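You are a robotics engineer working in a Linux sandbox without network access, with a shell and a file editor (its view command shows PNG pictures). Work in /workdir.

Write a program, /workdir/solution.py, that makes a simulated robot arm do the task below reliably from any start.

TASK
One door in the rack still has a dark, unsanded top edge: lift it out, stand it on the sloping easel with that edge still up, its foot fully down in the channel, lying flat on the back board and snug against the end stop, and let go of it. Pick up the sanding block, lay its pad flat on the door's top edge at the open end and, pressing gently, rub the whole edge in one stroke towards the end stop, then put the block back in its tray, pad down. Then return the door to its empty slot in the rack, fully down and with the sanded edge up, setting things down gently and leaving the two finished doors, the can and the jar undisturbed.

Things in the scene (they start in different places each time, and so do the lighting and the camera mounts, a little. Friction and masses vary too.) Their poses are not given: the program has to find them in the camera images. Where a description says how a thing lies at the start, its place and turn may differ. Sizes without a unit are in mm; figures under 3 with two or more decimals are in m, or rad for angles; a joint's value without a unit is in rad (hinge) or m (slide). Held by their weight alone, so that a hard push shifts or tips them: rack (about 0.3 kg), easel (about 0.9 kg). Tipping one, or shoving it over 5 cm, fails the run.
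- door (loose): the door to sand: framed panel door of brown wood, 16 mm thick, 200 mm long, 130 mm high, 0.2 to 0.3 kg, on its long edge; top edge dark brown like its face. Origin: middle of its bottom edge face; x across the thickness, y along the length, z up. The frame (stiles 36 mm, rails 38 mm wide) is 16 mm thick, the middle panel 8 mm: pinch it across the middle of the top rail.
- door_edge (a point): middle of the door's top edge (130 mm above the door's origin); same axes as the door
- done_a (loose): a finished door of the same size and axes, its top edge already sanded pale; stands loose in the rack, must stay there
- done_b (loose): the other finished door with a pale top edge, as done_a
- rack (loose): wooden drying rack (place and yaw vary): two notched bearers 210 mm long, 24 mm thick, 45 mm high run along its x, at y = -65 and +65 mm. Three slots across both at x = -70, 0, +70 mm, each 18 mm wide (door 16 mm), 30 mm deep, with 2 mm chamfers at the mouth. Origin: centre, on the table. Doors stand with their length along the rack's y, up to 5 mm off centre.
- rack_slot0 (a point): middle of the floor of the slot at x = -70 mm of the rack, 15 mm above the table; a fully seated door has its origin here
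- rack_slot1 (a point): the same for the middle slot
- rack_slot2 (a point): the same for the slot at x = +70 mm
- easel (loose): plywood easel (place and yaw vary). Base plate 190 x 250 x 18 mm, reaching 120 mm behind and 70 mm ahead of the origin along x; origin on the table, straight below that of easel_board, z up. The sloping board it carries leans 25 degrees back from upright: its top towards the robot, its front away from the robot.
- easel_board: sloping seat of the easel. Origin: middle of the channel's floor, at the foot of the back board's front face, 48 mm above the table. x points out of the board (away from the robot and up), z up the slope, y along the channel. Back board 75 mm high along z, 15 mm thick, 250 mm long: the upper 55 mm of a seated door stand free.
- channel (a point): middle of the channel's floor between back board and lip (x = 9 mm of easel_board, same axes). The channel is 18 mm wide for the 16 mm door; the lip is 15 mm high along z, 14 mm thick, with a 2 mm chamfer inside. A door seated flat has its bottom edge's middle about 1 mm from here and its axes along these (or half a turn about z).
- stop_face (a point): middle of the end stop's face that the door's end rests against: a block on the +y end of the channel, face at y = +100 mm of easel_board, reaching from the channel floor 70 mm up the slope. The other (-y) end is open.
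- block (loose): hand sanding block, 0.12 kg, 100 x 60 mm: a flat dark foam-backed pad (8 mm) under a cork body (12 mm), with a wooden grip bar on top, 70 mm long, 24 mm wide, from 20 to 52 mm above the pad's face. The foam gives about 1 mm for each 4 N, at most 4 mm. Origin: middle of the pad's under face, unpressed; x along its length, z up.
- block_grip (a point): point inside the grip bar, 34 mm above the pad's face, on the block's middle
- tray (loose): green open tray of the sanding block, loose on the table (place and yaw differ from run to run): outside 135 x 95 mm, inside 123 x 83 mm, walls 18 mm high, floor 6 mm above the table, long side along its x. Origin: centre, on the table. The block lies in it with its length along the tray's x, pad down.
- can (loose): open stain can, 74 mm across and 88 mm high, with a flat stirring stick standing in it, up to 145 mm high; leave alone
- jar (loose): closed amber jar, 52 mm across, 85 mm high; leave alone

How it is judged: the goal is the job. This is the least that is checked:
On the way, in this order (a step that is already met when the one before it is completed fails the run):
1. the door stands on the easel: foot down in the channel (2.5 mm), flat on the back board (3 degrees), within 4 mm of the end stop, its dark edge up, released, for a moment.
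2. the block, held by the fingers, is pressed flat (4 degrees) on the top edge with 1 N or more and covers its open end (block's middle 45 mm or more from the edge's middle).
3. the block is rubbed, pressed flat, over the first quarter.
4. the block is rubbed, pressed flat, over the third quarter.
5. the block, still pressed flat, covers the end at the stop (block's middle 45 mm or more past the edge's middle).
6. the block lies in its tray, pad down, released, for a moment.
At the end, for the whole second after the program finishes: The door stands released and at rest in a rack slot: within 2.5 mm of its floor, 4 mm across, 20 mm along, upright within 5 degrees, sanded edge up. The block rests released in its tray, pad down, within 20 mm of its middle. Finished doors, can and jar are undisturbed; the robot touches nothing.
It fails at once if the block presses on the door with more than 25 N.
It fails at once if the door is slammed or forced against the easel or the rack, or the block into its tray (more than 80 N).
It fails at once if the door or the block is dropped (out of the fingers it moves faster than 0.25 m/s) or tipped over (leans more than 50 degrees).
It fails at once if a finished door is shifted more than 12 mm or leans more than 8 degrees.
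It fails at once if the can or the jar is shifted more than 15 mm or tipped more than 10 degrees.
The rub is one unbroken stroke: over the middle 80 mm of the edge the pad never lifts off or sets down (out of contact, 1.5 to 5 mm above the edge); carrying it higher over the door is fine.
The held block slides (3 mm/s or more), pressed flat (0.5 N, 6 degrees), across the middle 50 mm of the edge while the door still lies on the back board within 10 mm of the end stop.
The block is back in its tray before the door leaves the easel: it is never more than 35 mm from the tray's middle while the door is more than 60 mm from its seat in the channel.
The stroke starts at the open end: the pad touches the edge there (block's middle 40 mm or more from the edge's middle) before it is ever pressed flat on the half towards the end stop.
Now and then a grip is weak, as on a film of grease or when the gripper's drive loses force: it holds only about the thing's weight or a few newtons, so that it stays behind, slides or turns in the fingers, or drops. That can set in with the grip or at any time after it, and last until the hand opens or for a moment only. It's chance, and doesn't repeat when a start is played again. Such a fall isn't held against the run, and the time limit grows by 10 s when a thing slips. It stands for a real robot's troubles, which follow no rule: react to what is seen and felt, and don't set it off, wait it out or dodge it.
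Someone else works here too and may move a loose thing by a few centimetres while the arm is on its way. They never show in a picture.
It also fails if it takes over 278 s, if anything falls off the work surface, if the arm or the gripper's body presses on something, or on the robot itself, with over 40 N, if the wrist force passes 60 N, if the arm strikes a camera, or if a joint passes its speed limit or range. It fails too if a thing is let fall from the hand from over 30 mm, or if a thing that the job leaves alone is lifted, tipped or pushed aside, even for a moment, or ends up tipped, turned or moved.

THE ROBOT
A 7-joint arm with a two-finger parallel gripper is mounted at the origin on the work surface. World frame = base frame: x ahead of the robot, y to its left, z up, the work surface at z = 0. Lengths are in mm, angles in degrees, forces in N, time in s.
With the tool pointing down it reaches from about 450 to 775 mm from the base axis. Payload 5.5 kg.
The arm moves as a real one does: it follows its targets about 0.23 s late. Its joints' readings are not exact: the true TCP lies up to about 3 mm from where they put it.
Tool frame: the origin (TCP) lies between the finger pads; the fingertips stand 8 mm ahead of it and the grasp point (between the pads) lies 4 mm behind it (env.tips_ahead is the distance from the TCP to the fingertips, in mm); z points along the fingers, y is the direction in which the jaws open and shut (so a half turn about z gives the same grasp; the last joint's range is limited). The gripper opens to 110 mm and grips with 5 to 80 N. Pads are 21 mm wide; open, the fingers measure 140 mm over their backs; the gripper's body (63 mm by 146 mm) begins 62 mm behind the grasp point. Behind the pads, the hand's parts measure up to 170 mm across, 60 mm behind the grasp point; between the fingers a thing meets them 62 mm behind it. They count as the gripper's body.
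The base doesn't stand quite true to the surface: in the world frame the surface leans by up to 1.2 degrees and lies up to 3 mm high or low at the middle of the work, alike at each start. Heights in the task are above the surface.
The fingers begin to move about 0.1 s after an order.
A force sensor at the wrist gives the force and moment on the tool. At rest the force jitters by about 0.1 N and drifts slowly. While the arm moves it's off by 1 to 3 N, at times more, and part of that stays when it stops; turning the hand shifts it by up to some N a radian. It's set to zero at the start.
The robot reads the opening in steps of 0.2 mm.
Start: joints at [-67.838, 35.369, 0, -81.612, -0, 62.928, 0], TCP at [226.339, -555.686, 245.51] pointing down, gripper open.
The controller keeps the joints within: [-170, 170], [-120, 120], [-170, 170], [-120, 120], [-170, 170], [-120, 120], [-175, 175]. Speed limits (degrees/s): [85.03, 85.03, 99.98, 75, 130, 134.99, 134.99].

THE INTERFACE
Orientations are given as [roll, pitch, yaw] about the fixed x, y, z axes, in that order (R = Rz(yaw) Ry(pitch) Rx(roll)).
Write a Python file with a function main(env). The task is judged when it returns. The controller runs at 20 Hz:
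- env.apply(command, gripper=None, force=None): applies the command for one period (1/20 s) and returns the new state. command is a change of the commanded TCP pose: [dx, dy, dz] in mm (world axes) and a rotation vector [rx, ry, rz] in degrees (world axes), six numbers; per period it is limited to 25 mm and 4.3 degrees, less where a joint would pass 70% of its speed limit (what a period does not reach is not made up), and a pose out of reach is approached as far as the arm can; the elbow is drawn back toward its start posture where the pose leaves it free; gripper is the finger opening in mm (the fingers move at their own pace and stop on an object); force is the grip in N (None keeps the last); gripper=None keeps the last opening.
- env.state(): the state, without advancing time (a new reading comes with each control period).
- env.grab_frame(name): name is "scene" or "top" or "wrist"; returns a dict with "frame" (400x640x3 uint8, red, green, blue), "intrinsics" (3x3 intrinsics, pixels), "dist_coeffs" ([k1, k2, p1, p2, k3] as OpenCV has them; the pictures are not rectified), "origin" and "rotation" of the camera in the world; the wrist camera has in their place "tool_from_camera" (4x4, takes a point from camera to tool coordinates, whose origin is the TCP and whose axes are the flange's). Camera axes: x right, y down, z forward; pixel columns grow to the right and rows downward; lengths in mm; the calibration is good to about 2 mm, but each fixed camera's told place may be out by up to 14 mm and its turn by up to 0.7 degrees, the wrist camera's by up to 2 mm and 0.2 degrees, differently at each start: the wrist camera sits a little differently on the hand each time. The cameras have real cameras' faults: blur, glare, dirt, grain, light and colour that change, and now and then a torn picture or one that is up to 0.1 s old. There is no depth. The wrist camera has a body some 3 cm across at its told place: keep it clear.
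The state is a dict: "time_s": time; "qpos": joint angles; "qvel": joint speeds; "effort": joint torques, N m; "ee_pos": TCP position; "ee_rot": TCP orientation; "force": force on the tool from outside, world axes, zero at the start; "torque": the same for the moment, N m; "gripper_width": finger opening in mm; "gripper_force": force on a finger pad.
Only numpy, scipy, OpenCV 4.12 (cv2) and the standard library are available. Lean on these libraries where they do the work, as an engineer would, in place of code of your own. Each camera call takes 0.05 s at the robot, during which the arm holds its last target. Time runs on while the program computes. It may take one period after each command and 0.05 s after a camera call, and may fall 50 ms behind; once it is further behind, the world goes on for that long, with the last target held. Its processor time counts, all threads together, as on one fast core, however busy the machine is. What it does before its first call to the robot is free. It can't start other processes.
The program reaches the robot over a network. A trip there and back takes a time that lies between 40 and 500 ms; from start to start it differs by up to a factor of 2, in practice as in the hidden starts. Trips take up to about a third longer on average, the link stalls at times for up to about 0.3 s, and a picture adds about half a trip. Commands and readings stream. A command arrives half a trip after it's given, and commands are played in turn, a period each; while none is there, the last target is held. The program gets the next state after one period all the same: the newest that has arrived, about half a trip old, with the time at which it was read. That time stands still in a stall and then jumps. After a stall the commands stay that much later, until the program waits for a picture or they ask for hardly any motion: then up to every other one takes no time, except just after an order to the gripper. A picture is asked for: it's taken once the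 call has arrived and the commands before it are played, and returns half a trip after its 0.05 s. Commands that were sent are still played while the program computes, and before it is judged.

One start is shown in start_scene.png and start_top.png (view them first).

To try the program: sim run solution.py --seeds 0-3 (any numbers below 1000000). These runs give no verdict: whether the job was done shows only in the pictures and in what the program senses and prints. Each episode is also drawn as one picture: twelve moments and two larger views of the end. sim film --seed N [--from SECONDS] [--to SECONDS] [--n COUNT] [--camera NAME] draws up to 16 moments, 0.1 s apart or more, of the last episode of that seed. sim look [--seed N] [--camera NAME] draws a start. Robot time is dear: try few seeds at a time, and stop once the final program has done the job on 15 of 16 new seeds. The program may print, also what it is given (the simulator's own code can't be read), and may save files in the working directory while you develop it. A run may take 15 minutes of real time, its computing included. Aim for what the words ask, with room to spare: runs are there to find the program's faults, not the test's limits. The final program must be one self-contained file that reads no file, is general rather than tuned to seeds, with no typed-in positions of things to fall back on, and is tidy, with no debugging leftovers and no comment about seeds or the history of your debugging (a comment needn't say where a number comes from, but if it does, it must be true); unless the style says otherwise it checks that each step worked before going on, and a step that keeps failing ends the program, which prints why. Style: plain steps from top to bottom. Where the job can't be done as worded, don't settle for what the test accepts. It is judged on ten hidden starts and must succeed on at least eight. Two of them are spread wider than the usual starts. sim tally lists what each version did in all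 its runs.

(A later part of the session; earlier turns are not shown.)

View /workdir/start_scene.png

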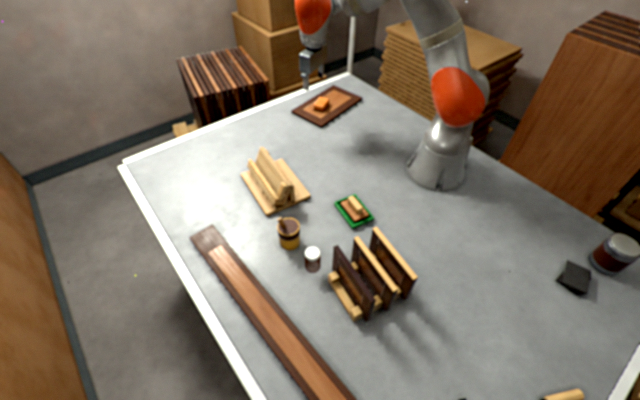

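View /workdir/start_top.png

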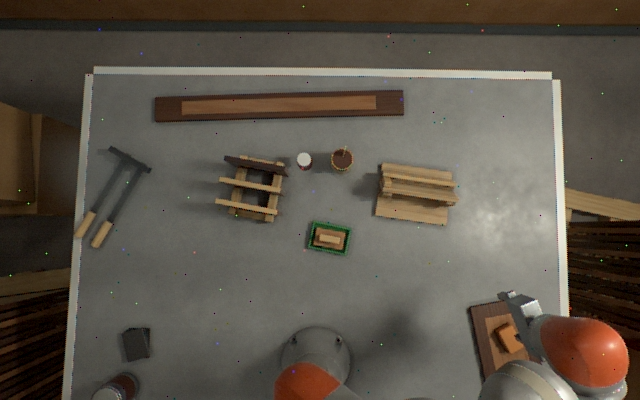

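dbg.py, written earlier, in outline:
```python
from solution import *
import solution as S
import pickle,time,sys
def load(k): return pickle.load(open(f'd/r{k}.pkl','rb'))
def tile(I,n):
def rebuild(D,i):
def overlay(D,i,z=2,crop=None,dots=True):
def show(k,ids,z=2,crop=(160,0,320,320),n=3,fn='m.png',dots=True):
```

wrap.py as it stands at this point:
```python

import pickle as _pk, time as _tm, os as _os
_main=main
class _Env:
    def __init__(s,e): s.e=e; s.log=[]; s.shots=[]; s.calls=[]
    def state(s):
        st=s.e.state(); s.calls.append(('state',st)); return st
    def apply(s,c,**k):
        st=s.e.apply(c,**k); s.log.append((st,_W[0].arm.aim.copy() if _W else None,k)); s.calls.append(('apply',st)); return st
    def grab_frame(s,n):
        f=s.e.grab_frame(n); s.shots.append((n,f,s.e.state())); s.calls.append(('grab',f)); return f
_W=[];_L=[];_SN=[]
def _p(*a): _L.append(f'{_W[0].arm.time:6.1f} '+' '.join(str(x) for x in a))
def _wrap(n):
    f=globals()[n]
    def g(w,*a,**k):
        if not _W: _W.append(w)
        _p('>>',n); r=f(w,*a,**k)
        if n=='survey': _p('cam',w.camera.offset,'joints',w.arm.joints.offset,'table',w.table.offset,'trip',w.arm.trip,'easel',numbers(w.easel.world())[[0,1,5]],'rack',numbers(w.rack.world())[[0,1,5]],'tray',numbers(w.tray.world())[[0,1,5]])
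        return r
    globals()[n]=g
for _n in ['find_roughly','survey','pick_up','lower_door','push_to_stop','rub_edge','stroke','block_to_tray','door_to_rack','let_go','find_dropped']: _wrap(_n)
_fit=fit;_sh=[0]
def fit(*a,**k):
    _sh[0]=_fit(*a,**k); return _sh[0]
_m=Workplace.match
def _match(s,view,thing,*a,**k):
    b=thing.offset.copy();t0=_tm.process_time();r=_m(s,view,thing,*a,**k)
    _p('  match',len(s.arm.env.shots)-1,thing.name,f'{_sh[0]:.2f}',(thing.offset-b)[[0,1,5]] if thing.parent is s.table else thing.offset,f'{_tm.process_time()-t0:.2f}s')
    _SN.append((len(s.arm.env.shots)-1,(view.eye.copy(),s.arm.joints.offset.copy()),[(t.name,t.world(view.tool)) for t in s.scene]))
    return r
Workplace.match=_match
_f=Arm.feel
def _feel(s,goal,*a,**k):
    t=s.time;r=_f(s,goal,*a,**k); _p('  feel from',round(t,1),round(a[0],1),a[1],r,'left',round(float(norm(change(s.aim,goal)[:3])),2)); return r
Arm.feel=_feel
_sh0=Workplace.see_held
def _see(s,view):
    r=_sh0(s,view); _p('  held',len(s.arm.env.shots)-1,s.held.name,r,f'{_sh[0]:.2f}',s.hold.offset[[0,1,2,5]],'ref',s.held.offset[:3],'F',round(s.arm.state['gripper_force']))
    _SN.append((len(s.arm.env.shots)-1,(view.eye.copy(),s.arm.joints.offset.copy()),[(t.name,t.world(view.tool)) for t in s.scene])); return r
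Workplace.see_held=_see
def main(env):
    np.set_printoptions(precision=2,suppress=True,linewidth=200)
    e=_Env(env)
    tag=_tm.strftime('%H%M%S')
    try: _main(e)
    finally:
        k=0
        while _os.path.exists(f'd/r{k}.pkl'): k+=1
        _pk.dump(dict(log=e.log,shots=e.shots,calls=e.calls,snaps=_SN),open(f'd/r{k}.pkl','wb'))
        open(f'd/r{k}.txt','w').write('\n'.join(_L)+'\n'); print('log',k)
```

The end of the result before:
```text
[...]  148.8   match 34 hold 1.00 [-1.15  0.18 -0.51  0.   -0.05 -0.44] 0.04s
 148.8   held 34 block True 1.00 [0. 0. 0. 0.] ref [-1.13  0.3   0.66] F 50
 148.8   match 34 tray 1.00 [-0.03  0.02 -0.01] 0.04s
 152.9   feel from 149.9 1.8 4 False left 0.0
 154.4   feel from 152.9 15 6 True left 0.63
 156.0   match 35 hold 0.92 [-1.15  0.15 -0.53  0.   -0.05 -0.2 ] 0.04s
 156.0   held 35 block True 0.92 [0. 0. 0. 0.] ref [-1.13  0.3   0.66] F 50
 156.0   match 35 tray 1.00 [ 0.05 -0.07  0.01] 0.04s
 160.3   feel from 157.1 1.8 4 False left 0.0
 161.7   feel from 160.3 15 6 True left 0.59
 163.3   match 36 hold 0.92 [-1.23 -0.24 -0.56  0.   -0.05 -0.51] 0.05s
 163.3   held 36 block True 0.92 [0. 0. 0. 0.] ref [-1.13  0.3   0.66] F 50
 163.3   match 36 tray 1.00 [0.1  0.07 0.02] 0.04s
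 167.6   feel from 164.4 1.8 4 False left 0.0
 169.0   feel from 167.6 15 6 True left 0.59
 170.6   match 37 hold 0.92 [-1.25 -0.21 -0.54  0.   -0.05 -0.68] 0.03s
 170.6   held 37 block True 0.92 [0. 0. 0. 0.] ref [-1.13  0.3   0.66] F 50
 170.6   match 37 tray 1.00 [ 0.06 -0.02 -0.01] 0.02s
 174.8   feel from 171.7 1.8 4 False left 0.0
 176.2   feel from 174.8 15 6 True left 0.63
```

```bash
cd /workdir; grep -E "held|>>|feel" d/r10.txt | sed -n 1,70p; grep -E "held|easel" d/r9.txt; python3 -c "
from dbg import *
show(7,[11,27,28,29,30,31,32,33,34],z=3,crop=(220,130,200,190))
trace(7,32,34,2);print();trace(7,92,94,2);print();trace(7,114,121,6);print();trace(7,124,131,4)"
```

View /workdir/m.png

```text
   0.0 >> find_roughly
   1.2 >> survey
  20.5 >> pick_up
  28.7   feel from 25.2 1.6 4 False left 0.0
  31.5   feel from 28.7 15 6 False left 0.0
  35.6   held 11 door True 0.95 [ 0.   -0.06  0.04  0.  ] ref [0.27 0.47 1.53] F 50
  41.9   held 12 door True 1.00 [ 0.   -0.09  0.04  0.  ] ref [0.27 0.47 1.53] F 50
  44.6   held 13 door True 1.00 [0.  0.1 0.  0. ] ref [0.27 0.47 1.53] F 50
  44.6 >> lower_door
  46.6   held 14 door True 1.00 [ 0.   -0.26  0.08  0.  ] ref [0.27 0.47 1.53] F 50
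  51.3   feel from 47.8 1.6 4 False left 0.0
  52.7   feel from 51.3 15 6 False left 0.0
  52.7 >> push_to_stop
  54.7   feel from 52.7 1.6 2.5 True left 10.5
  59.3   feel from 55.9 1.6 1.5 True left 1.82
  60.1 >> let_go
  62.9 >> pick_up
  74.7   feel from 71.2 1.6 4 False left 0.0
  77.1   feel from 74.7 15 6 False left 0.0
  81.1   held 19 block True 1.00 [0. 0. 0. 0.] ref [-0.27 -0.2   0.07] F 50
  87.6   feel from 81.1 1.6 3 True left 2.99
  95.4   feel from 91.7 1.6 4 False left 0.0
  97.8   feel from 95.4 15 6 False left 0.0
 102.0   held 23 block True 0.92 [ 0.   -0.24 -0.04  0.  ] ref [-0.41 -0.19  0.14] F 50
 102.0 >> rub_edge
 108.4   held 24 block True 1.00 [0. 0. 0. 0.] ref [-0.41 -0.19  0.14] F 50
 110.8   held 25 block True 1.00 [0. 0. 0. 0.] ref [-0.41 -0.19  0.14] F 50
 115.1   feel from 112.0 2.0 2 True left 8.19
 115.1 >> stroke
 125.6   held 26 block True 1.00 [0. 0. 0. 0.] ref [-0.41 -0.19  0.14] F 50
 126.2 >> block_to_tray
 131.8   held 27 block True 1.00 [0.   0.64 0.12 0.  ] ref [-0.41 -0.19  0.14] F 50
 135.0   held 28 block True 0.83 [ 0.   -0.18  0.03  0.  ] ref [-0.41 -0.19  0.14] F 50
 139.6   feel from 136.1 1.6 4 False left 0.0
 140.7   feel from 139.6 15 6 False left 0.0
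 143.1   feel from 140.7 3.1 2.5 True left 8.73
 143.1 >> let_go
 145.9 >> door_to_rack
 145.9 >> pick_up
 157.6   feel from 154.0 1.6 4 False left 0.0
 160.3   feel from 157.6 15 6 False left 0.0
 164.5   held 33 door True 0.98 [ 0.   -0.02 -0.04  0.  ] ref [ 0.19 -0.29 -0.38] F 50
 171.7   held 34 door True 1.00 [ 0.   -0.17 -0.04  0.  ] ref [ 0.19 -0.29 -0.38] F 50
 171.7 >> lower_door
 174.9   held 35 door True 1.00 [ 0.   -0.1   0.03  0.  ] ref [ 0.19 -0.29 -0.38] F 50
 179.8   feel from 176.3 1.6 4 False left 0.0
 182.2   feel from 179.8 15 6 False left 0.0
 184.8   feel from 182.2 1.6 2.5 True left 9.59
 184.8 >> let_go
   5.1   match 3 easel 0.95 [0.86 7.27 0.28] 0.05s
   8.2   match 4 easel 0.99 [-0.99 -0.04  0.  ] 0.05s
  11.4   match 5 easel 0.99 [ 1.87 -0.22 -0.08] 0.04s
  20.0 cam [-0.11 -1.6   0.41 -0.09 -0.06 -0.12] joints [ 0.   -0.05 -0.09 -0.02 -0.23  0.18 -0.1 ] table [ 0.    0.    7.21 -0.27  0.91  0.  ] trip 0.2388666666666667 easel [ 534.   -290.07    0.51] rack [416.31 278.88   6.24] tray [587.93 -52.   -30.  ]
  34.2   held 11 door True 1.00 [ 0.    0.03 -0.01  0.  ] ref [0.02 0.36 2.17] F 50
  40.9   held 12 door True 1.00 [ 0.    0.24 -0.08  0.  ] ref [0.02 0.36 2.17] F 50
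  40.9   match 12 easel 0.95 [ 0.03 -0.27  0.09] 0.06s
  43.2   held 13 door True 1.00 [ 0.    0.34 -0.09  0.  ] ref [0.02 0.36 2.17] F 50
  43.2   match 13 easel 0.91 [ 9.04 13.07  0.03] 0.49s
  44.9   held 14 door True 1.00 [ 0.    0.25 -0.04  0.  ] ref [0.02 0.36 2.17] F 50
  44.9   match 14 easel 0.91 [ 0.06  0.24 -0.03] 0.05s
  46.7   held 15 door True 1.00 [ 0.    0.21 -0.04  0.  ] ref [0.02 0.36 2.17] F 50
  46.7   match 15 easel 0.96 [-0.08 -0.2  -0.01] 0.05s
  62.7   match 16 easel 0.98 [ 0.55  0.66 -0.13] 0.12s
  79.9   held 21 block True 1.00 [0.   0.09 0.04 0.  ] ref [-0.97  0.08  0.72] F 50
  84.5   held 22 block True 1.00 [0. 0. 0. 0.] ref [-0.97  0.08  0.72] F 50
  84.5   match 22 easel 0.93 [-0.41  0.09  0.19] 0.11s
  86.7   held 23 block True 1.00 [0. 0. 0. 0.] ref [-0.97  0.08  0.72] F 50
  86.7   match 23 easel 1.00 [ 0.19 -0.54 -0.  ] 0.11s
 101.5   held 24 block True 1.00 [0. 0. 0. 0.] ref [-0.97  0.08  0.72] F 50
 101.5   match 24 easel 0.98 [-0.1   0.96 -0.12] 0.11s
 105.6   held 25 block True 0.75 [0. 0. 0. 0.] ref [-0.97  0.08  0.72] F 50
 108.9   held 26 block True 1.00 [ 0.   -0.08  0.02  0.  ] ref [-0.97  0.08  0.72] F 50
 124.4   match 28 easel 0.94 [ 0.11 -0.48 -0.02] 0.10s
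 132.7   match 29 easel 0.95 [ 0.06 -0.16 -0.03] 0.12s
 135.6   held 31 door True 0.98 [ 0.    0.26 -0.07  0.  ] ref [ 0.14 -0.43 -0.7 ] F 25
 145.4   match 32 easel 0.97 [0.07 0.11 0.  ] 0.07s
 153.6   match 33 easel 0.96 [-0.09 -0.23  0.01] 0.10s
 156.4   held 35 door True 1.00 [ 0.   -0.01 -0.06  0.  ] ref [ 0.16 -0.44 -0.12] F 50
 163.8   held 36 door True 1.00 [ 0.   -0.28 -0.02  0.  ] ref [ 0.16 -0.44 -0.12] F 50
 166.9   held 37 door True 0.98 [ 0.   -0.29  0.04  0.  ] ref [ 0.16 -0.44 -0.12] F 50
32.04 [0. 0. 0.] [0. 0. 0.] [ 0.98 -0.33 -0.08] [0.05 0.05 0.04] 30.0 0.0
32.15 [0. 0. 0.] [ 0.01 -0.01  0.01] [ 1.05 -0.29 -0.18] [0.05 0.06 0.03] 15.9 50.0
32.25 [0. 0. 0.] [0.01 0.02 0.01] [ 0.99 -0.41 -0.13] [0.05 0.07 0.03] 15.9 50.0
32.35 [0. 0. 0.] [ 0.04 -0.03 -0.01] [ 1.08 -0.25 -0.06] [0.05 0.06 0.03] 15.9 50.0
32.81 [ 0.    0.   -0.34] [ 0.02 -0.02  0.01] [ 1.06 -0.33 -0.14] [0.05 0.07 0.03] 15.9 50.0
32.90 [-0.    0.   -2.59] [ 0.04 -0.01  0.02] [ 1.07 -0.26 -0.06] [0.05 0.06 0.03] 15.9 50.0
33.00 [-0.   -0.   -5.83] [ 0.03 -0.   -0.  ] [ 0.8  -0.39  1.36] [0.09 0.01 0.03] 15.9 50.0
33.11 [ 0.   -0.   -8.74] [ 0.07  0.05 -0.45] [ 1.15 -0.35  2.63] [0.04 0.06 0.04] 15.9 50.0
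33.21 [ -0.  -0. -10.] [ 0.09  0.09 -1.95] [ 1.22 -0.39  2.41] [0.04 0.06 0.05] 15.9 50.0
33.30 [ -0.  -0. -10.] [ 0.08  0.03 -4.12] [ 1.08 -0.67  1.68] [0.05 0.05 0.04] 15.9 20.2
33.41 [ -0.  -0. -10.] [ 0.09  0.01 -6.75] [1.43 0.17 1.89] [0.02 0.05 0.05] 15.9 50.0
33.51 [ -0.  -0. -10.] [ 0.07  0.   -8.36] [ 1.27 -0.09  2.16] [0.03 0.06 0.04] 15.9 50.0
33.60 [ -0.  -0. -10.] [ 0.06  0.01 -9.18] [ 1.06 -0.43  2.22] [0.03 0.06 0.05] 15.9 50.0
33.71 [ -0.  -0. -10.] [ 0.06  0.03 -9.58] [ 1.24 -0.34  2.31] [0.02 0.07 0.05] 15.9 50.0
33.81 [ -0.  -0. -10.] [ 0.06  0.06 -9.76] [ 1.33 -0.21  2.31] [0.03 0.06 0.05] 15.9 50.0

92.04 [0. 0. 0.] [0. 0. 0.] [-0.14  0.03  0.09] [-0.02 -0.   -0.  ] 56.0 0.0
92.12 [0. 0. 0.] [ 0.05  0.03 -0.01] [ 0.03 -0.01  0.06] [-0.03 -0.01 -0.  ] 49.1 0.0
92.24 [0. 0. 0.] [0.03 0.01 0.01] [-0.01 -0.07  0.01] [-0.02 -0.    0.  ] 23.7 50.0
92.34 [0. 0. 0.] [ 0.    0.03 -0.02] [-0.01 -0.11 -0.02] [-0.02  0.   -0.01] 23.7 50.0
92.44 [0. 0. 0.] [-0.03  0.02 -0.03] [ 0.04 -0.19 -0.18] [-0.03  0.01  0.01] 24.0 29.7
92.88 [ 0.   -0.   -0.34] [0.02 0.01 0.01] [ 0.05 -0.28 -0.1 ] [-0.03  0.02  0.01] 24.0 28.4
92.99 [ 0.   -0.   -2.59] [ 0. -0.  0.] [ 0.01 -0.18 -0.1 ] [-0.02 -0.01 -0.  ] 24.0 28.4
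93.09 [-0.    0.   -5.83] [ 0.01  0.01 -0.03] [ 0.   -0.14  0.21] [-0.04 -0.01  0.01] 24.0 28.4
93.19 [-0.    0.   -8.74] [ 0.01  0.   -0.47] [ 0.16 -0.14  1.62] [-0.02  0.   -0.  ] 24.0 28.4
93.28 [ -0.   0. -10.] [ 0.03 -0.04 -1.73] [-0.01 -0.21  1.75] [-0.02 -0.01 -0.  ] 24.0 28.4
93.38 [ -0.   0. -10.] [ 0.01 -0.01 -3.98] [-0.22  0.    1.28] [-0.02  0.01  0.01] 24.0 28.4
93.49 [ -0.   0. -10.] [ 0.05 -0.02 -6.62] [0.15 0.27 1.21] [-0.02 -0.    0.  ] 24.0 28.4
93.58 [ -0.   0. -10.] [-0.02 -0.   -8.24] [-0.01 -0.01  1.25] [-0.03 -0.01 -0.  ] 24.0 28.4
93.68 [ -0.   0. -10.] [-0.04 -0.01 -9.17] [-0.18 -0.11  1.31] [-0.02 -0.02 -0.  ] 24.0 28.4
93.78 [ -0.   0. -10.] [ 0.04 -0.06 -9.58] [ 0.08 -0.03  1.17] [-0.02 -0.02 -0.  ] 24.0 28.4
93.89 [ -0.   0. -10.] [ 0.03  0.   -9.86] [-0.21 -0.07  1.23] [-0.02 -0.02 -0.01] 24.0 28.4
93.99 [ -0.   0. -10.] [ 0.03 -0.02 -9.92] [-0.16 -0.18  1.51] [-0.03 -0.02 -0.01] 24.0 28.4

114.01 [0. 0. 0.] [0. 0. 0.] [ 0.16 -0.21  1.39] [-0.01  0.    0.01] 23.7 50.0
114.31 [  0.14  -0.85 -49.96] [ 0.09 -0.23 -8.21] [0.14 0.07 2.3 ] [-0.01 -0.01  0.  ] 23.7 50.0
114.62 [   0.31   -1.96 -115.24] [ -0.05  -0.57 -50.14] [0.38 0.74 2.34] [-0.01 -0.01  0.  ] 23.7 50.0
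114.91 [   0.46   -2.89 -169.57] [  -0.07   -1.24 -109.77] [-1.   -0.99  0.98] [-0.02  0.01  0.01] 23.7 50.0
115.22 [   0.17   -3.49 -187.55] [   0.12   -2.33 -168.19] [-0.06  0.31 -0.39] [-0.02  0.    0.  ] 23.7 50.0
115.51 [ -14.63  -16.64 -187.37] [  -0.01   -3.5  -195.01] [-0.2   0.2   0.56] [-0.04  0.02  0.  ] 23.7 50.0
115.81 [ -46.89  -45.29 -186.97] [ -10.61  -13.1  -198.88] [-0.16  0.12  1.74] [-0.02  0.05  0.  ] 23.7 50.0
116.11 [ -90.45  -83.96 -186.43] [ -38.48  -37.6  -198.83] [-0.04  0.99  2.29] [0.06 0.07 0.  ] 23.7 50.0
116.42 [-139.14 -127.2  -185.82] [ -80.37  -74.4  -198.26] [0.33 0.39 1.52] [ 0.18  0.09 -0.  ] 23.7 50.0
116.71 [-186.8  -169.53 -185.23] [-126.33 -115.07 -197.62] [0.45 0.44 0.8 ] [0.32 0.15 0.01] 23.7 50.0
117.02 [-227.28 -205.47 -184.73] [-175.42 -158.71 -196.99] [-0.39 -0.56  0.37] [0.46 0.18 0.01] 23.7 50.0
117.32 [-254.4  -229.56 -184.4 ] [-217.52 -196.34 -196.5 ] [-1.14 -0.47  1.02] [0.58 0.22 0.01] 23.7 50.0
117.61 [-262.37 -236.63 -184.07] [-247.09 -223.03 -196.13] [-1.21 -0.52  1.5 ] [0.67 0.24 0.02] 23.7 50.0
117.92 [-262.37 -236.62 -183.41] [-260.47 -235.16 -195.85] [-0.39 -0.46  1.28] [0.69 0.27 0.01] 23.7 50.0
118.22 [-262.37 -236.62 -183.41] [-262.16 -236.69 -195.3 ] [-0.1  -0.22  1.55] [ 0.67  0.28 -0.  ] 23.7 50.0
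118.93 [-267.81 -237.51 -180.08] [-262.31 -236.82 -195.19] [-0.08 -0.04  1.51] [0.66 0.28 0.01] 23.7 50.0
119.24 [-304.13 -244.71 -166.44] [-267.82 -237.8  -193.23] [ 0.95 -0.4   1.28] [ 0.67  0.34 -0.02] 23.7 50.0
119.54 [-327.64 -249.37 -157.62] [-297.2  -243.51 -182.41] [ 0.69 -0.02  1.82] [0.68 0.28 0.01] 23.7 50.0
119.84 [-327.64 -249.37 -157.62] [-323.67 -248.93 -172.21] [-0.28 -0.53  2.02] [0.69 0.25 0.03] 23.7 50.0
120.14 [-327.64 -249.37 -157.62] [-328.6  -249.93 -170.29] [-0.01 -0.44  1.44] [0.67 0.27 0.01] 23.7 50.0

124.01 [0. 0. 0.] [0. 0. 0.] [-0.03 -0.85  0.93] [0.74 0.   0.01] 23.7 50.0
124.22 [ 0.   -0.    0.48] [-0.03  0.02  0.48] [ 0.04 -1.08  0.55] [0.74 0.01 0.01] 23.7 50.0
124.42 [ 0.   -0.    0.95] [-0.03 -0.    0.95] [-0.17 -1.15 -0.79] [0.76 0.06 0.01] 23.7 50.0
124.62 [ 0.   -0.    0.32] [-0.07  0.05  1.36] [-0.09 -1.04 -2.11] [0.78 0.11 0.01] 23.7 50.0
124.82 [ 0.   -0.    0.32] [-0.11  0.04  1.75] [-0.01 -1.06 -3.  ] [0.77 0.15 0.  ] 23.7 50.0
125.02 [ 0.   -0.    0.32] [-0.1   0.03  1.33] [ 0.27 -1.05 -1.94] [0.79 0.17 0.01] 23.7 50.0
125.22 [ 0.   -0.    0.35] [-0.07  0.    1.2 ] [ 0.06 -1.2  -1.46] [0.77 0.12 0.01] 23.7 50.0
125.42 [ 0.   -0.    0.42] [-0.1   0.    1.16] [ 0.01 -1.1  -1.44] [0.77 0.12 0.01] 23.7 50.0
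125.62 [ 0.   -0.    0.49] [-0.09  0.02  1.18] [ 0.12 -1.16 -1.52] [0.78 0.12 0.02] 23.7 50.0
125.82 [ 0.   -0.    0.56] [-0.06  0.01  1.27] [ 0.05 -1.02 -1.67] [0.77 0.12 0.01] 23.7 50.0
126.03 [ 0.   -0.    0.63] [-0.07  0.04  1.32] [ 0.03 -1.13 -1.88] [0.77 0.13 0.01] 23.7 50.0
126.22 [ 0.   -0.    0.68] [-0.09  0.    1.38] [ 0.09 -1.21 -1.94] [0.78 0.14 0.01] 23.7 50.0
126.42 [ 0.   -0.    0.74] [-0.06  0.03  1.45] [ 0.04 -1.04 -2.16] [0.77 0.15 0.01] 23.7 50.0
126.62 [ 0.   -0.    0.78] [-0.09  0.03  1.49] [ 0.02 -1.13 -2.22] [0.77 0.16 0.01] 23.7 50.0
126.82 [ 0.   -0.    0.82] [-0.1   0.04  1.52] [ 0.04 -1.06 -2.38] [0.77 0.16 0.01] 23.7 50.0
127.02 [ 0.   -0.    0.85] [-0.06  0.02  1.61] [ 0.13 -1.14 -2.54] [0.77 0.17 0.01] 23.7 50.0
127.22 [ 0.   -0.    0.86] [-0.06  0.06  1.63] [ 0.03 -1.06 -2.64] [0.77 0.18 0.01] 23.7 50.0
127.42 [ 0.   -0.    0.86] [-0.09  0.06  1.63] [ 0.1  -1.04 -2.73] [0.77 0.18 0.01] 23.7 50.0
127.62 [ 0.   -0.    0.86] [-0.11  0.03  1.64] [ 0.01 -1.1  -2.71] [0.77 0.17 0.  ] 23.7 50.0
127.81 [ 0.   -0.    0.86] [-0.08  0.04  1.68] [ 0.07 -1.06 -2.78] [0.77 0.19 0.01] 23.7 50.0
128.03 [ 0.   -0.    0.86] [-0.08  0.06  1.72] [ 0.05 -0.6  -0.08] [0.66 0.02 0.02] 30.9 0.1
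128.22 [ 0.   -0.    0.86] [-0.08  0.05  1.72] [ 0.07 -0.5  -0.2 ] [0.66 0.02 0.02] 30.9 0.1
128.42 [ 0.   -0.    0.86] [-0.05  0.05  1.72] [ 0.04 -0.52 -0.03] [0.66 0.01 0.01] 30.9 0.1
128.62 [ 0.   -0.    0.86] [-0.06  0.01  1.73] [ 0.2  -1.01 -0.42] [0.76 0.01 0.01] 23.7 50.0
128.82 [ 0.   -0.    0.86] [-0.06 -0.01  1.73] [ 0.08 -1.   -0.47] [0.75 0.01 0.01] 23.7 50.0
129.38 [ 0.   -0.    0.95] [-0.03  0.05  1.74] [ 0.15 -0.9  -0.47] [0.73 0.02 0.01] 23.7 50.0
129.57 [ 0.   -0.    1.06] [-0.06  0.06  1.73] [ 0.23 -0.91 -0.59] [0.71 0.03 0.02] 23.7 50.0
129.78 [ 0.   -0.    1.17] [-0.07  0.04  1.82] [ 0.18 -0.92 -0.9 ] [0.75 0.03 0.01] 23.7 50.0
129.97 [ 0.   -0.    1.27] [-0.06  0.03  1.92] [ 0.29 -0.91 -1.22] [0.76 0.05 0.01] 23.7 50.0
130.17 [ 0.   -0.    1.36] [-0.05  0.02  2.05] [ 0.44 -1.05 -1.47] [0.74 0.07 0.02] 23.7 50.0
130.38 [ 0.   -0.    1.43] [-0.08  0.03  2.11] [ 0.4  -0.97 -1.84] [0.74 0.09 0.01] 23.7 50.0
130.57 [ 0.   -0.    1.49] [-0.11  0.05  2.15] [ 0.53 -1.14 -2.21] [0.74 0.1  0.01] 23.7 50.0
130.77 [ 0.   -0.    1.53] [-0.06  0.07  2.25] [ 0.49 -1.02 -2.44] [0.74 0.12 0.01] 23.7 50.0
130.97 [ 0.   -0.    1.57] [-0.06  0.02  2.31] [ 0.69 -0.95 -2.55] [0.73 0.13 0.02] 23.7 50.0
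```

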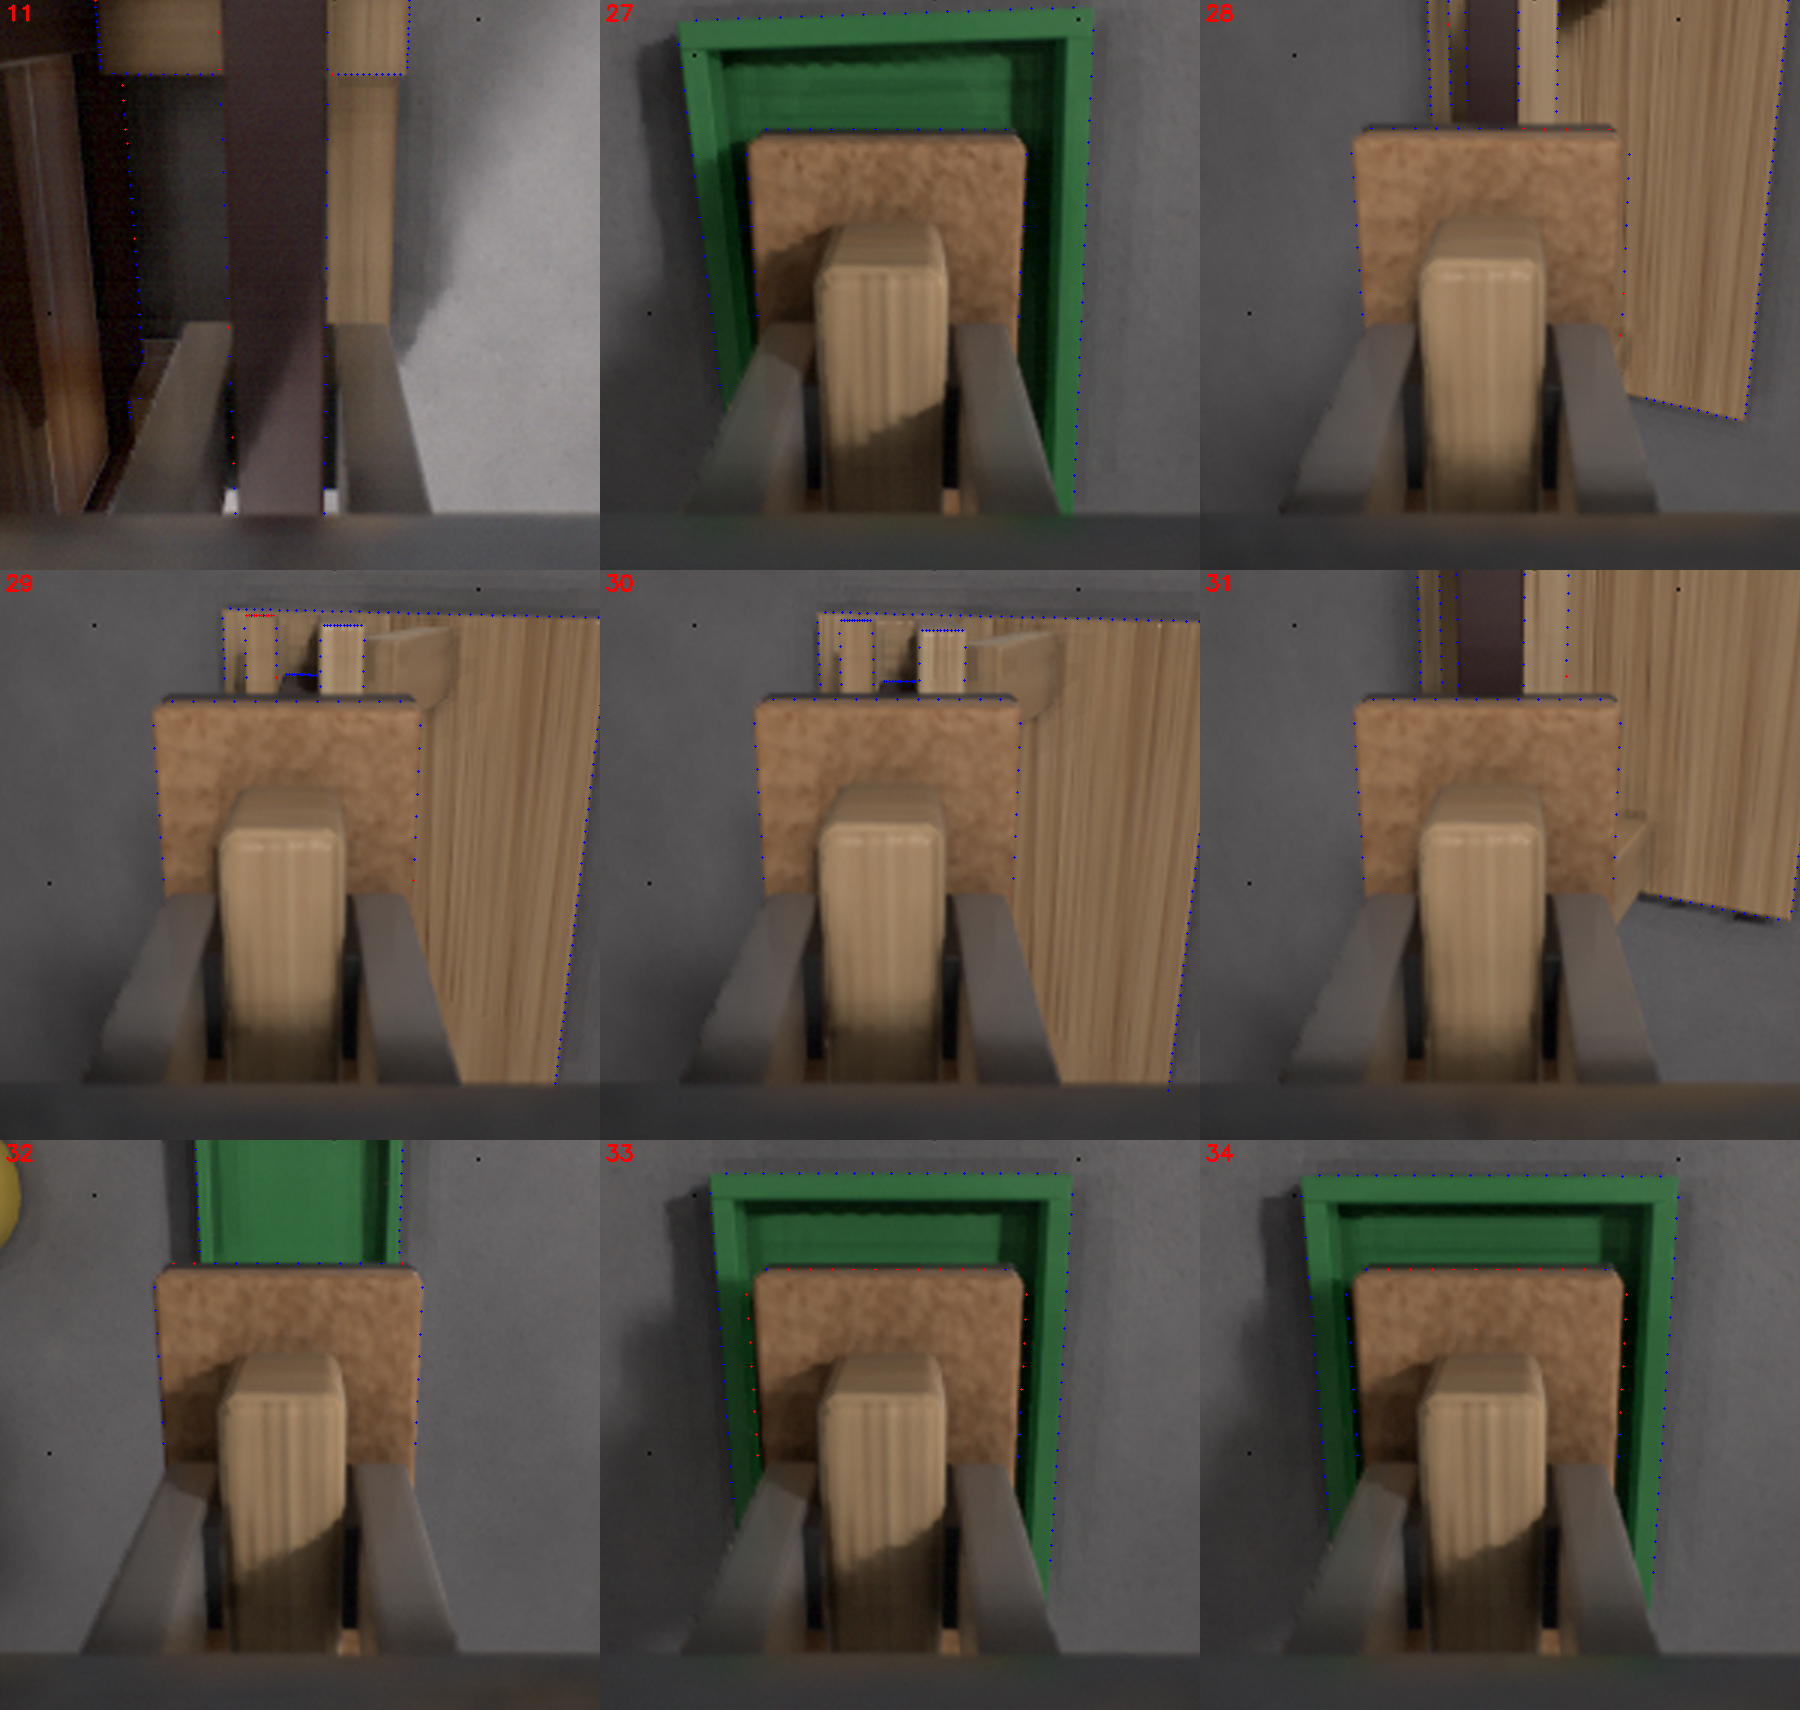

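```bash
cd /workdir; cat > t5.py <<'E'
from dbg import *
import re
from scipy.optimize import minimize
g=grid(49,28,0.8); g=g[(g[:,0]<-14)&(g[:,0]>-48)&((abs(g[:,1])>17)|(g[:,0]<-40))]
P=np.c_[g,np.full(len(g),20)]
rest=inv(BLOCK_GRASP@PINCH)
def tex(v):
    L=np.log(v.lab[...,0]+5); t=L-cv2.GaussianBlur(L,(0,0),2.5); return np.clip(t,-.04,.04)
def samp(v,t,o):
    px=v.project(transform(v.tool@PINCH@pose(o[0],o[1],0,0,0,o[2])@rest,P)).astype(np.float32)
    s=cv2.remap(t,px[None],None,cv2.INTER_LINEAR)[0]; s=s-s.mean(); return s/norm(s)
for k in map(int,sys.argv[1:]):
    D=load(k); ref=None
    L=[(int(m[1]),m[2]) for m in re.finditer(r'held (\d+) block (.*)',open(f'd/r{k}.txt').read())]
    last=-5
    for i,txt in L:
        v,sc=rebuild(D,i)
        if not any(s[0]==i-1 for s in D['snaps']):
            v0=View(D['shots'][i-1][1],v.camera,v.joints,D['shots'][i-1][2]); ref=samp(v0,tex(v0),(0,0,0)); print(k,'ref',i-1)
        t=tex(v); t0=time.time()
        H=[(x,z,0) for x in np.arange(-4,4.1,1) for z in np.arange(-4,12,2)]
        b=max(H,key=lambda o:samp(v,t,o)@ref)
        r=minimize(lambda o:-samp(v,t,o)@ref,b,method='Nelder-Mead',options=dict(initial_simplex=np.vstack([b,b+np.diag([.5,1,2])]),xatol=.05,fatol=1e-3))
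        print('  ',i,'ncc0 %.2f best %.2f'%(samp(v,t,(0,0,0))@ref,-r.fun),r.x,'|',txt[:40])
E
python3 t5.py 3 4 5 6 7 8 9 10
```

```text
3 ref 16
   17 ncc0 0.99 best 0.99 [0.05 0.08 0.23] | True 1.00 [0.   0.16 0.07 0.  ] ref [-1.
   18 ncc0 0.41 best 0.45 [-0.64 -0.81 -0.95] | True 1.00 [1.05 0.69 0.03 0.  ] ref [-1.
   19 ncc0 0.47 best 0.50 [-0.77 -1.47 -0.4 ] | True 1.00 [ 1.35  1.77 -0.16  0.  ] ref 
   20 ncc0 0.47 best 0.50 [-0.56 -0.58 -0.32] | True 1.00 [ 0.97  0.34 -0.04  0.  ] ref 
   21 ncc0 0.79 best 0.80 [ 0.09  0.41 -0.73] | True 0.73 [-0.21  1.46  0.02  0.  ] ref 
   22 ncc0 0.96 best 0.96 [0.11 0.17 0.37] | True 0.91 [ 0.01 -0.19  0.13  0.  ] ref 
4 ref 16
   17 ncc0 0.98 best 0.98 [-0.01  0.03  0.13] | True 1.00 [-0.09 -0.07  0.01  0.  ] ref 
   18 ncc0 0.57 best 0.65 [-0.75  0.14 -1.21] | True 0.82 [1.55 0.5  0.07 0.13] ref [-1.
   19 ncc0 0.64 best 0.71 [-0.33  1.03  0.42] | True 1.00 [1.76 0.65 0.13 0.73] ref [-1.
   20 ncc0 0.58 best 0.68 [-0.68  0.29 -0.6 ] | True 1.00 [1.63 0.57 0.1  0.62] ref [-1.
   21 ncc0 0.86 best 0.87 [ 0.14  0.63 -0.69] | True 0.82 [-0.11  1.01  0.08  0.  ] ref 
   22 ncc0 0.94 best 0.94 [0.14 0.43 0.13] | True 1.00 [-0.11 -0.18  0.13  0.  ] ref 
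5 ref 15
   16 ncc0 1.00 best 1.00 [0.01 0.06 0.1 ] | True 1.00 [-0.08 -0.26 -0.    0.  ] ref 
   17 ncc0 0.21 best 0.36 [-1.89 -3.76  1.42] | True 1.00 [ 1.54  2.62 -0.5  -0.32] ref 
   18 ncc0 0.87 best 0.88 [ 0.05  0.47 -0.23] | True 0.91 [-0.    0.91  0.09  0.  ] ref 
   19 ncc0 0.98 best 0.99 [0.01 0.06 0.14] | True 1.00 [-0.11 -0.19  0.03  0.  ] ref 
5 ref 22
   23 ncc0 1.00 best 1.00 [-0.05 -0.08 -0.13] | True 0.73 [-0.13 -0.23 -0.01  0.  ] ref 
   24 ncc0 0.12 best 0.26 [-1.57 -2.55  6.72] | True 1.00 [-1.06  2.78 -0.51  0.  ] ref 
   25 ncc0 0.14 best 0.29 [-1.57 -2.51  7.03] | True 1.00 [-0.98  2.81 -0.5   0.  ] ref 
   26 ncc0 0.14 best 0.28 [-1.53 -2.5   6.37] | True 1.00 [-1.1   2.49 -0.43  0.  ] ref 
   27 ncc0 0.84 best 0.84 [0.04 0.35 0.02] | True 1.00 [-1.38  0.87  0.07  0.  ] ref 
   28 ncc0 0.99 best 0.99 [-0.07 -0.09 -0.07] | True 1.00 [-2.77 -0.4   0.01 -0.29] ref 
6 ref 17
   18 ncc0 0.99 best 0.99 [-0.14 -0.32 -0.68] | True 0.94 [ 0.   -0.42 -0.02  0.  ] ref 
   19 ncc0 0.58 best 0.63 [0.03 1.49 1.26] | True 1.00 [-0.   -0.55  0.12  0.  ] ref 
   20 ncc0 0.67 best 0.71 [-0.03  0.88  2.78] | True 0.94 [ 0.41  1.04 -0.22  0.  ] ref 
   21 ncc0 0.58 best 0.62 [0.14 1.69 1.96] | True 1.00 [ 0.09 -0.12  0.03  0.  ] ref 
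   22 ncc0 0.85 best 0.85 [-0.24 -0.27 -1.2 ] | True 1.00 [0.01 0.66 0.03 0.  ] ref [-1.
   23 ncc0 0.93 best 0.94 [-0.39 -0.78 -2.1 ] | True 1.00 [-0.2  -0.38  0.02  0.  ] ref 
7 ref 22
   23 ncc0 0.99 best 0.99 [-0.03 -0.05 -0.06] | True 1.00 [ 0.   -0.06  0.01  0.  ] ref 
7 ref 26
   27 ncc0 0.99 best 0.99 [-0.06 -0.12 -0.11] | True 1.00 [ 0. -0. -0.  0.] ref [-1.13  
   28 ncc0 0.36 best 0.78 [-0.03  4.67  1.21] | True 0.92 [0.   0.84 0.84 0.  ] ref [-1.
   29 ncc0 0.36 best 0.76 [-0.05  4.61  0.69] | True 0.94 [ 1.47  6.71 -0.23 -0.05] ref 
   30 ncc0 0.18 best 0.78 [-0.69  4.37 -0.63] | True 1.00 [ 1.02  6.53 -0.12 -0.85] ref 
   31 ncc0 0.15 best 0.78 [-0.67  4.45 -0.31] | True 1.00 [ 1.05  6.65 -0.13 -0.54] ref 
   32 ncc0 0.20 best 0.80 [-0.61  5.18 -1.88] | True 0.83 [-0.39  5.99  0.13 -0.92] ref 
   33 ncc0 0.35 best 0.94 [-0.7   4.51 -1.47] | True 1.00 [0. 0. 0. 0.] ref [-1.13  0.3 
   34 ncc0 0.41 best 0.94 [-0.47  5.08 -0.06] | True 1.00 [0. 0. 0. 0.] ref [-1.13  0.3 
   35 ncc0 0.40 best 0.93 [-0.21  5.99  1.12] | True 0.92 [0. 0. 0. 0.] ref [-1.13  0.3 
   36 ncc0 0.40 best 0.94 [-0.82  4.21 -1.78] | True 0.92 [0. 0. 0. 0.] ref [-1.13  0.3 
   37 ncc0 0.40 best 0.94 [-0.63  4.68 -0.82] | True 0.92 [0. 0. 0. 0.] ref [-1.13  0.3 
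8 ref 18
   19 ncc0 0.93 best 0.93 [-0.01  0.11 -0.17] | True 1.00 [ 0.    0.02 -0.01  0.  ] ref 
   20 ncc0 0.40 best 0.43 [-0.82 -2.65 -1.2 ] | True 0.81 [ 0.    1.03 -0.24  0.  ] ref 
   21 ncc0 0.41 best 0.43 [-0.18 -0.88  1.87] | True 0.81 [ 0.    0.55 -0.1   0.  ] ref 
   22 ncc0 0.44 best 0.48 [-1.02 -3.28 -1.74] | True 0.81 [ 0.    0.79 -0.06  0.  ] ref 
   23 ncc0 0.83 best 0.84 [-0.19  0.1  -1.19] | True 1.00 [ 0.    0.42 -0.08  0.  ] ref 
   24 ncc0 0.91 best 0.91 [0.06 0.41 0.13] | True 1.00 [ 0.   -0.33 -0.06  0.  ] ref 
9 ref 20
   21 ncc0 0.99 best 1.00 [-0.07 -0.09 -0.2 ] | True 1.00 [0.   0.09 0.04 0.  ] ref [-0.
   22 ncc0 0.47 best 0.54 [-0.66 -1.36  3.12] | True 1.00 [0. 0. 0. 0.] ref [-0.97  0.08
   23 ncc0 0.48 best 0.54 [-0.85 -2.21  2.83] | True 1.00 [0. 0. 0. 0.] ref [-0.97  0.08
   24 ncc0 0.51 best 0.57 [-0.66 -1.51  2.76] | True 1.00 [0. 0. 0. 0.] ref [-0.97  0.08
   25 ncc0 0.92 best 0.93 [0.01 0.47 0.17] | True 0.75 [0. 0. 0. 0.] ref [-0.97  0.08
   26 ncc0 0.97 best 0.97 [-0.09 -0.18  0.63] | True 1.00 [ 0.   -0.08  0.02  0.  ] ref 
10 ref 18
   19 ncc0 0.79 best 0.95 [ 0.02  2.52 -0.14] | True 1.00 [0. 0. 0. 0.] ref [-0.27 -0.2 
10 ref 22
   23 ncc0 1.00 best 1.00 [-0.04 -0.09 -0.  ] | True 0.92 [ 0.   -0.24 -0.04  0.  ] ref 
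   24 ncc0 0.11 best 0.55 [-1.48  0.19 -0.94] | True 1.00 [0. 0. 0. 0.] ref [-0.41 -0.19
   25 ncc0 0.12 best 0.55 [-1.84 -1.57 -0.62] | True 1.00 [0. 0. 0. 0.] ref [-0.41 -0.19
   26 ncc0 0.13 best 0.56 [-1.79 -1.11 -1.12] | True 1.00 [0. 0. 0. 0.] ref [-0.41 -0.19
   27 ncc0 0.92 best 0.93 [ 0.01  0.03 -0.08] | True 1.00 [0.   0.64 0.12 0.  ] ref [-0.
   28 ncc0 0.96 best 0.96 [-0.23 -0.64 -0.42] | True 0.83 [ 0.   -0.18  0.03  0.  ] ref
```

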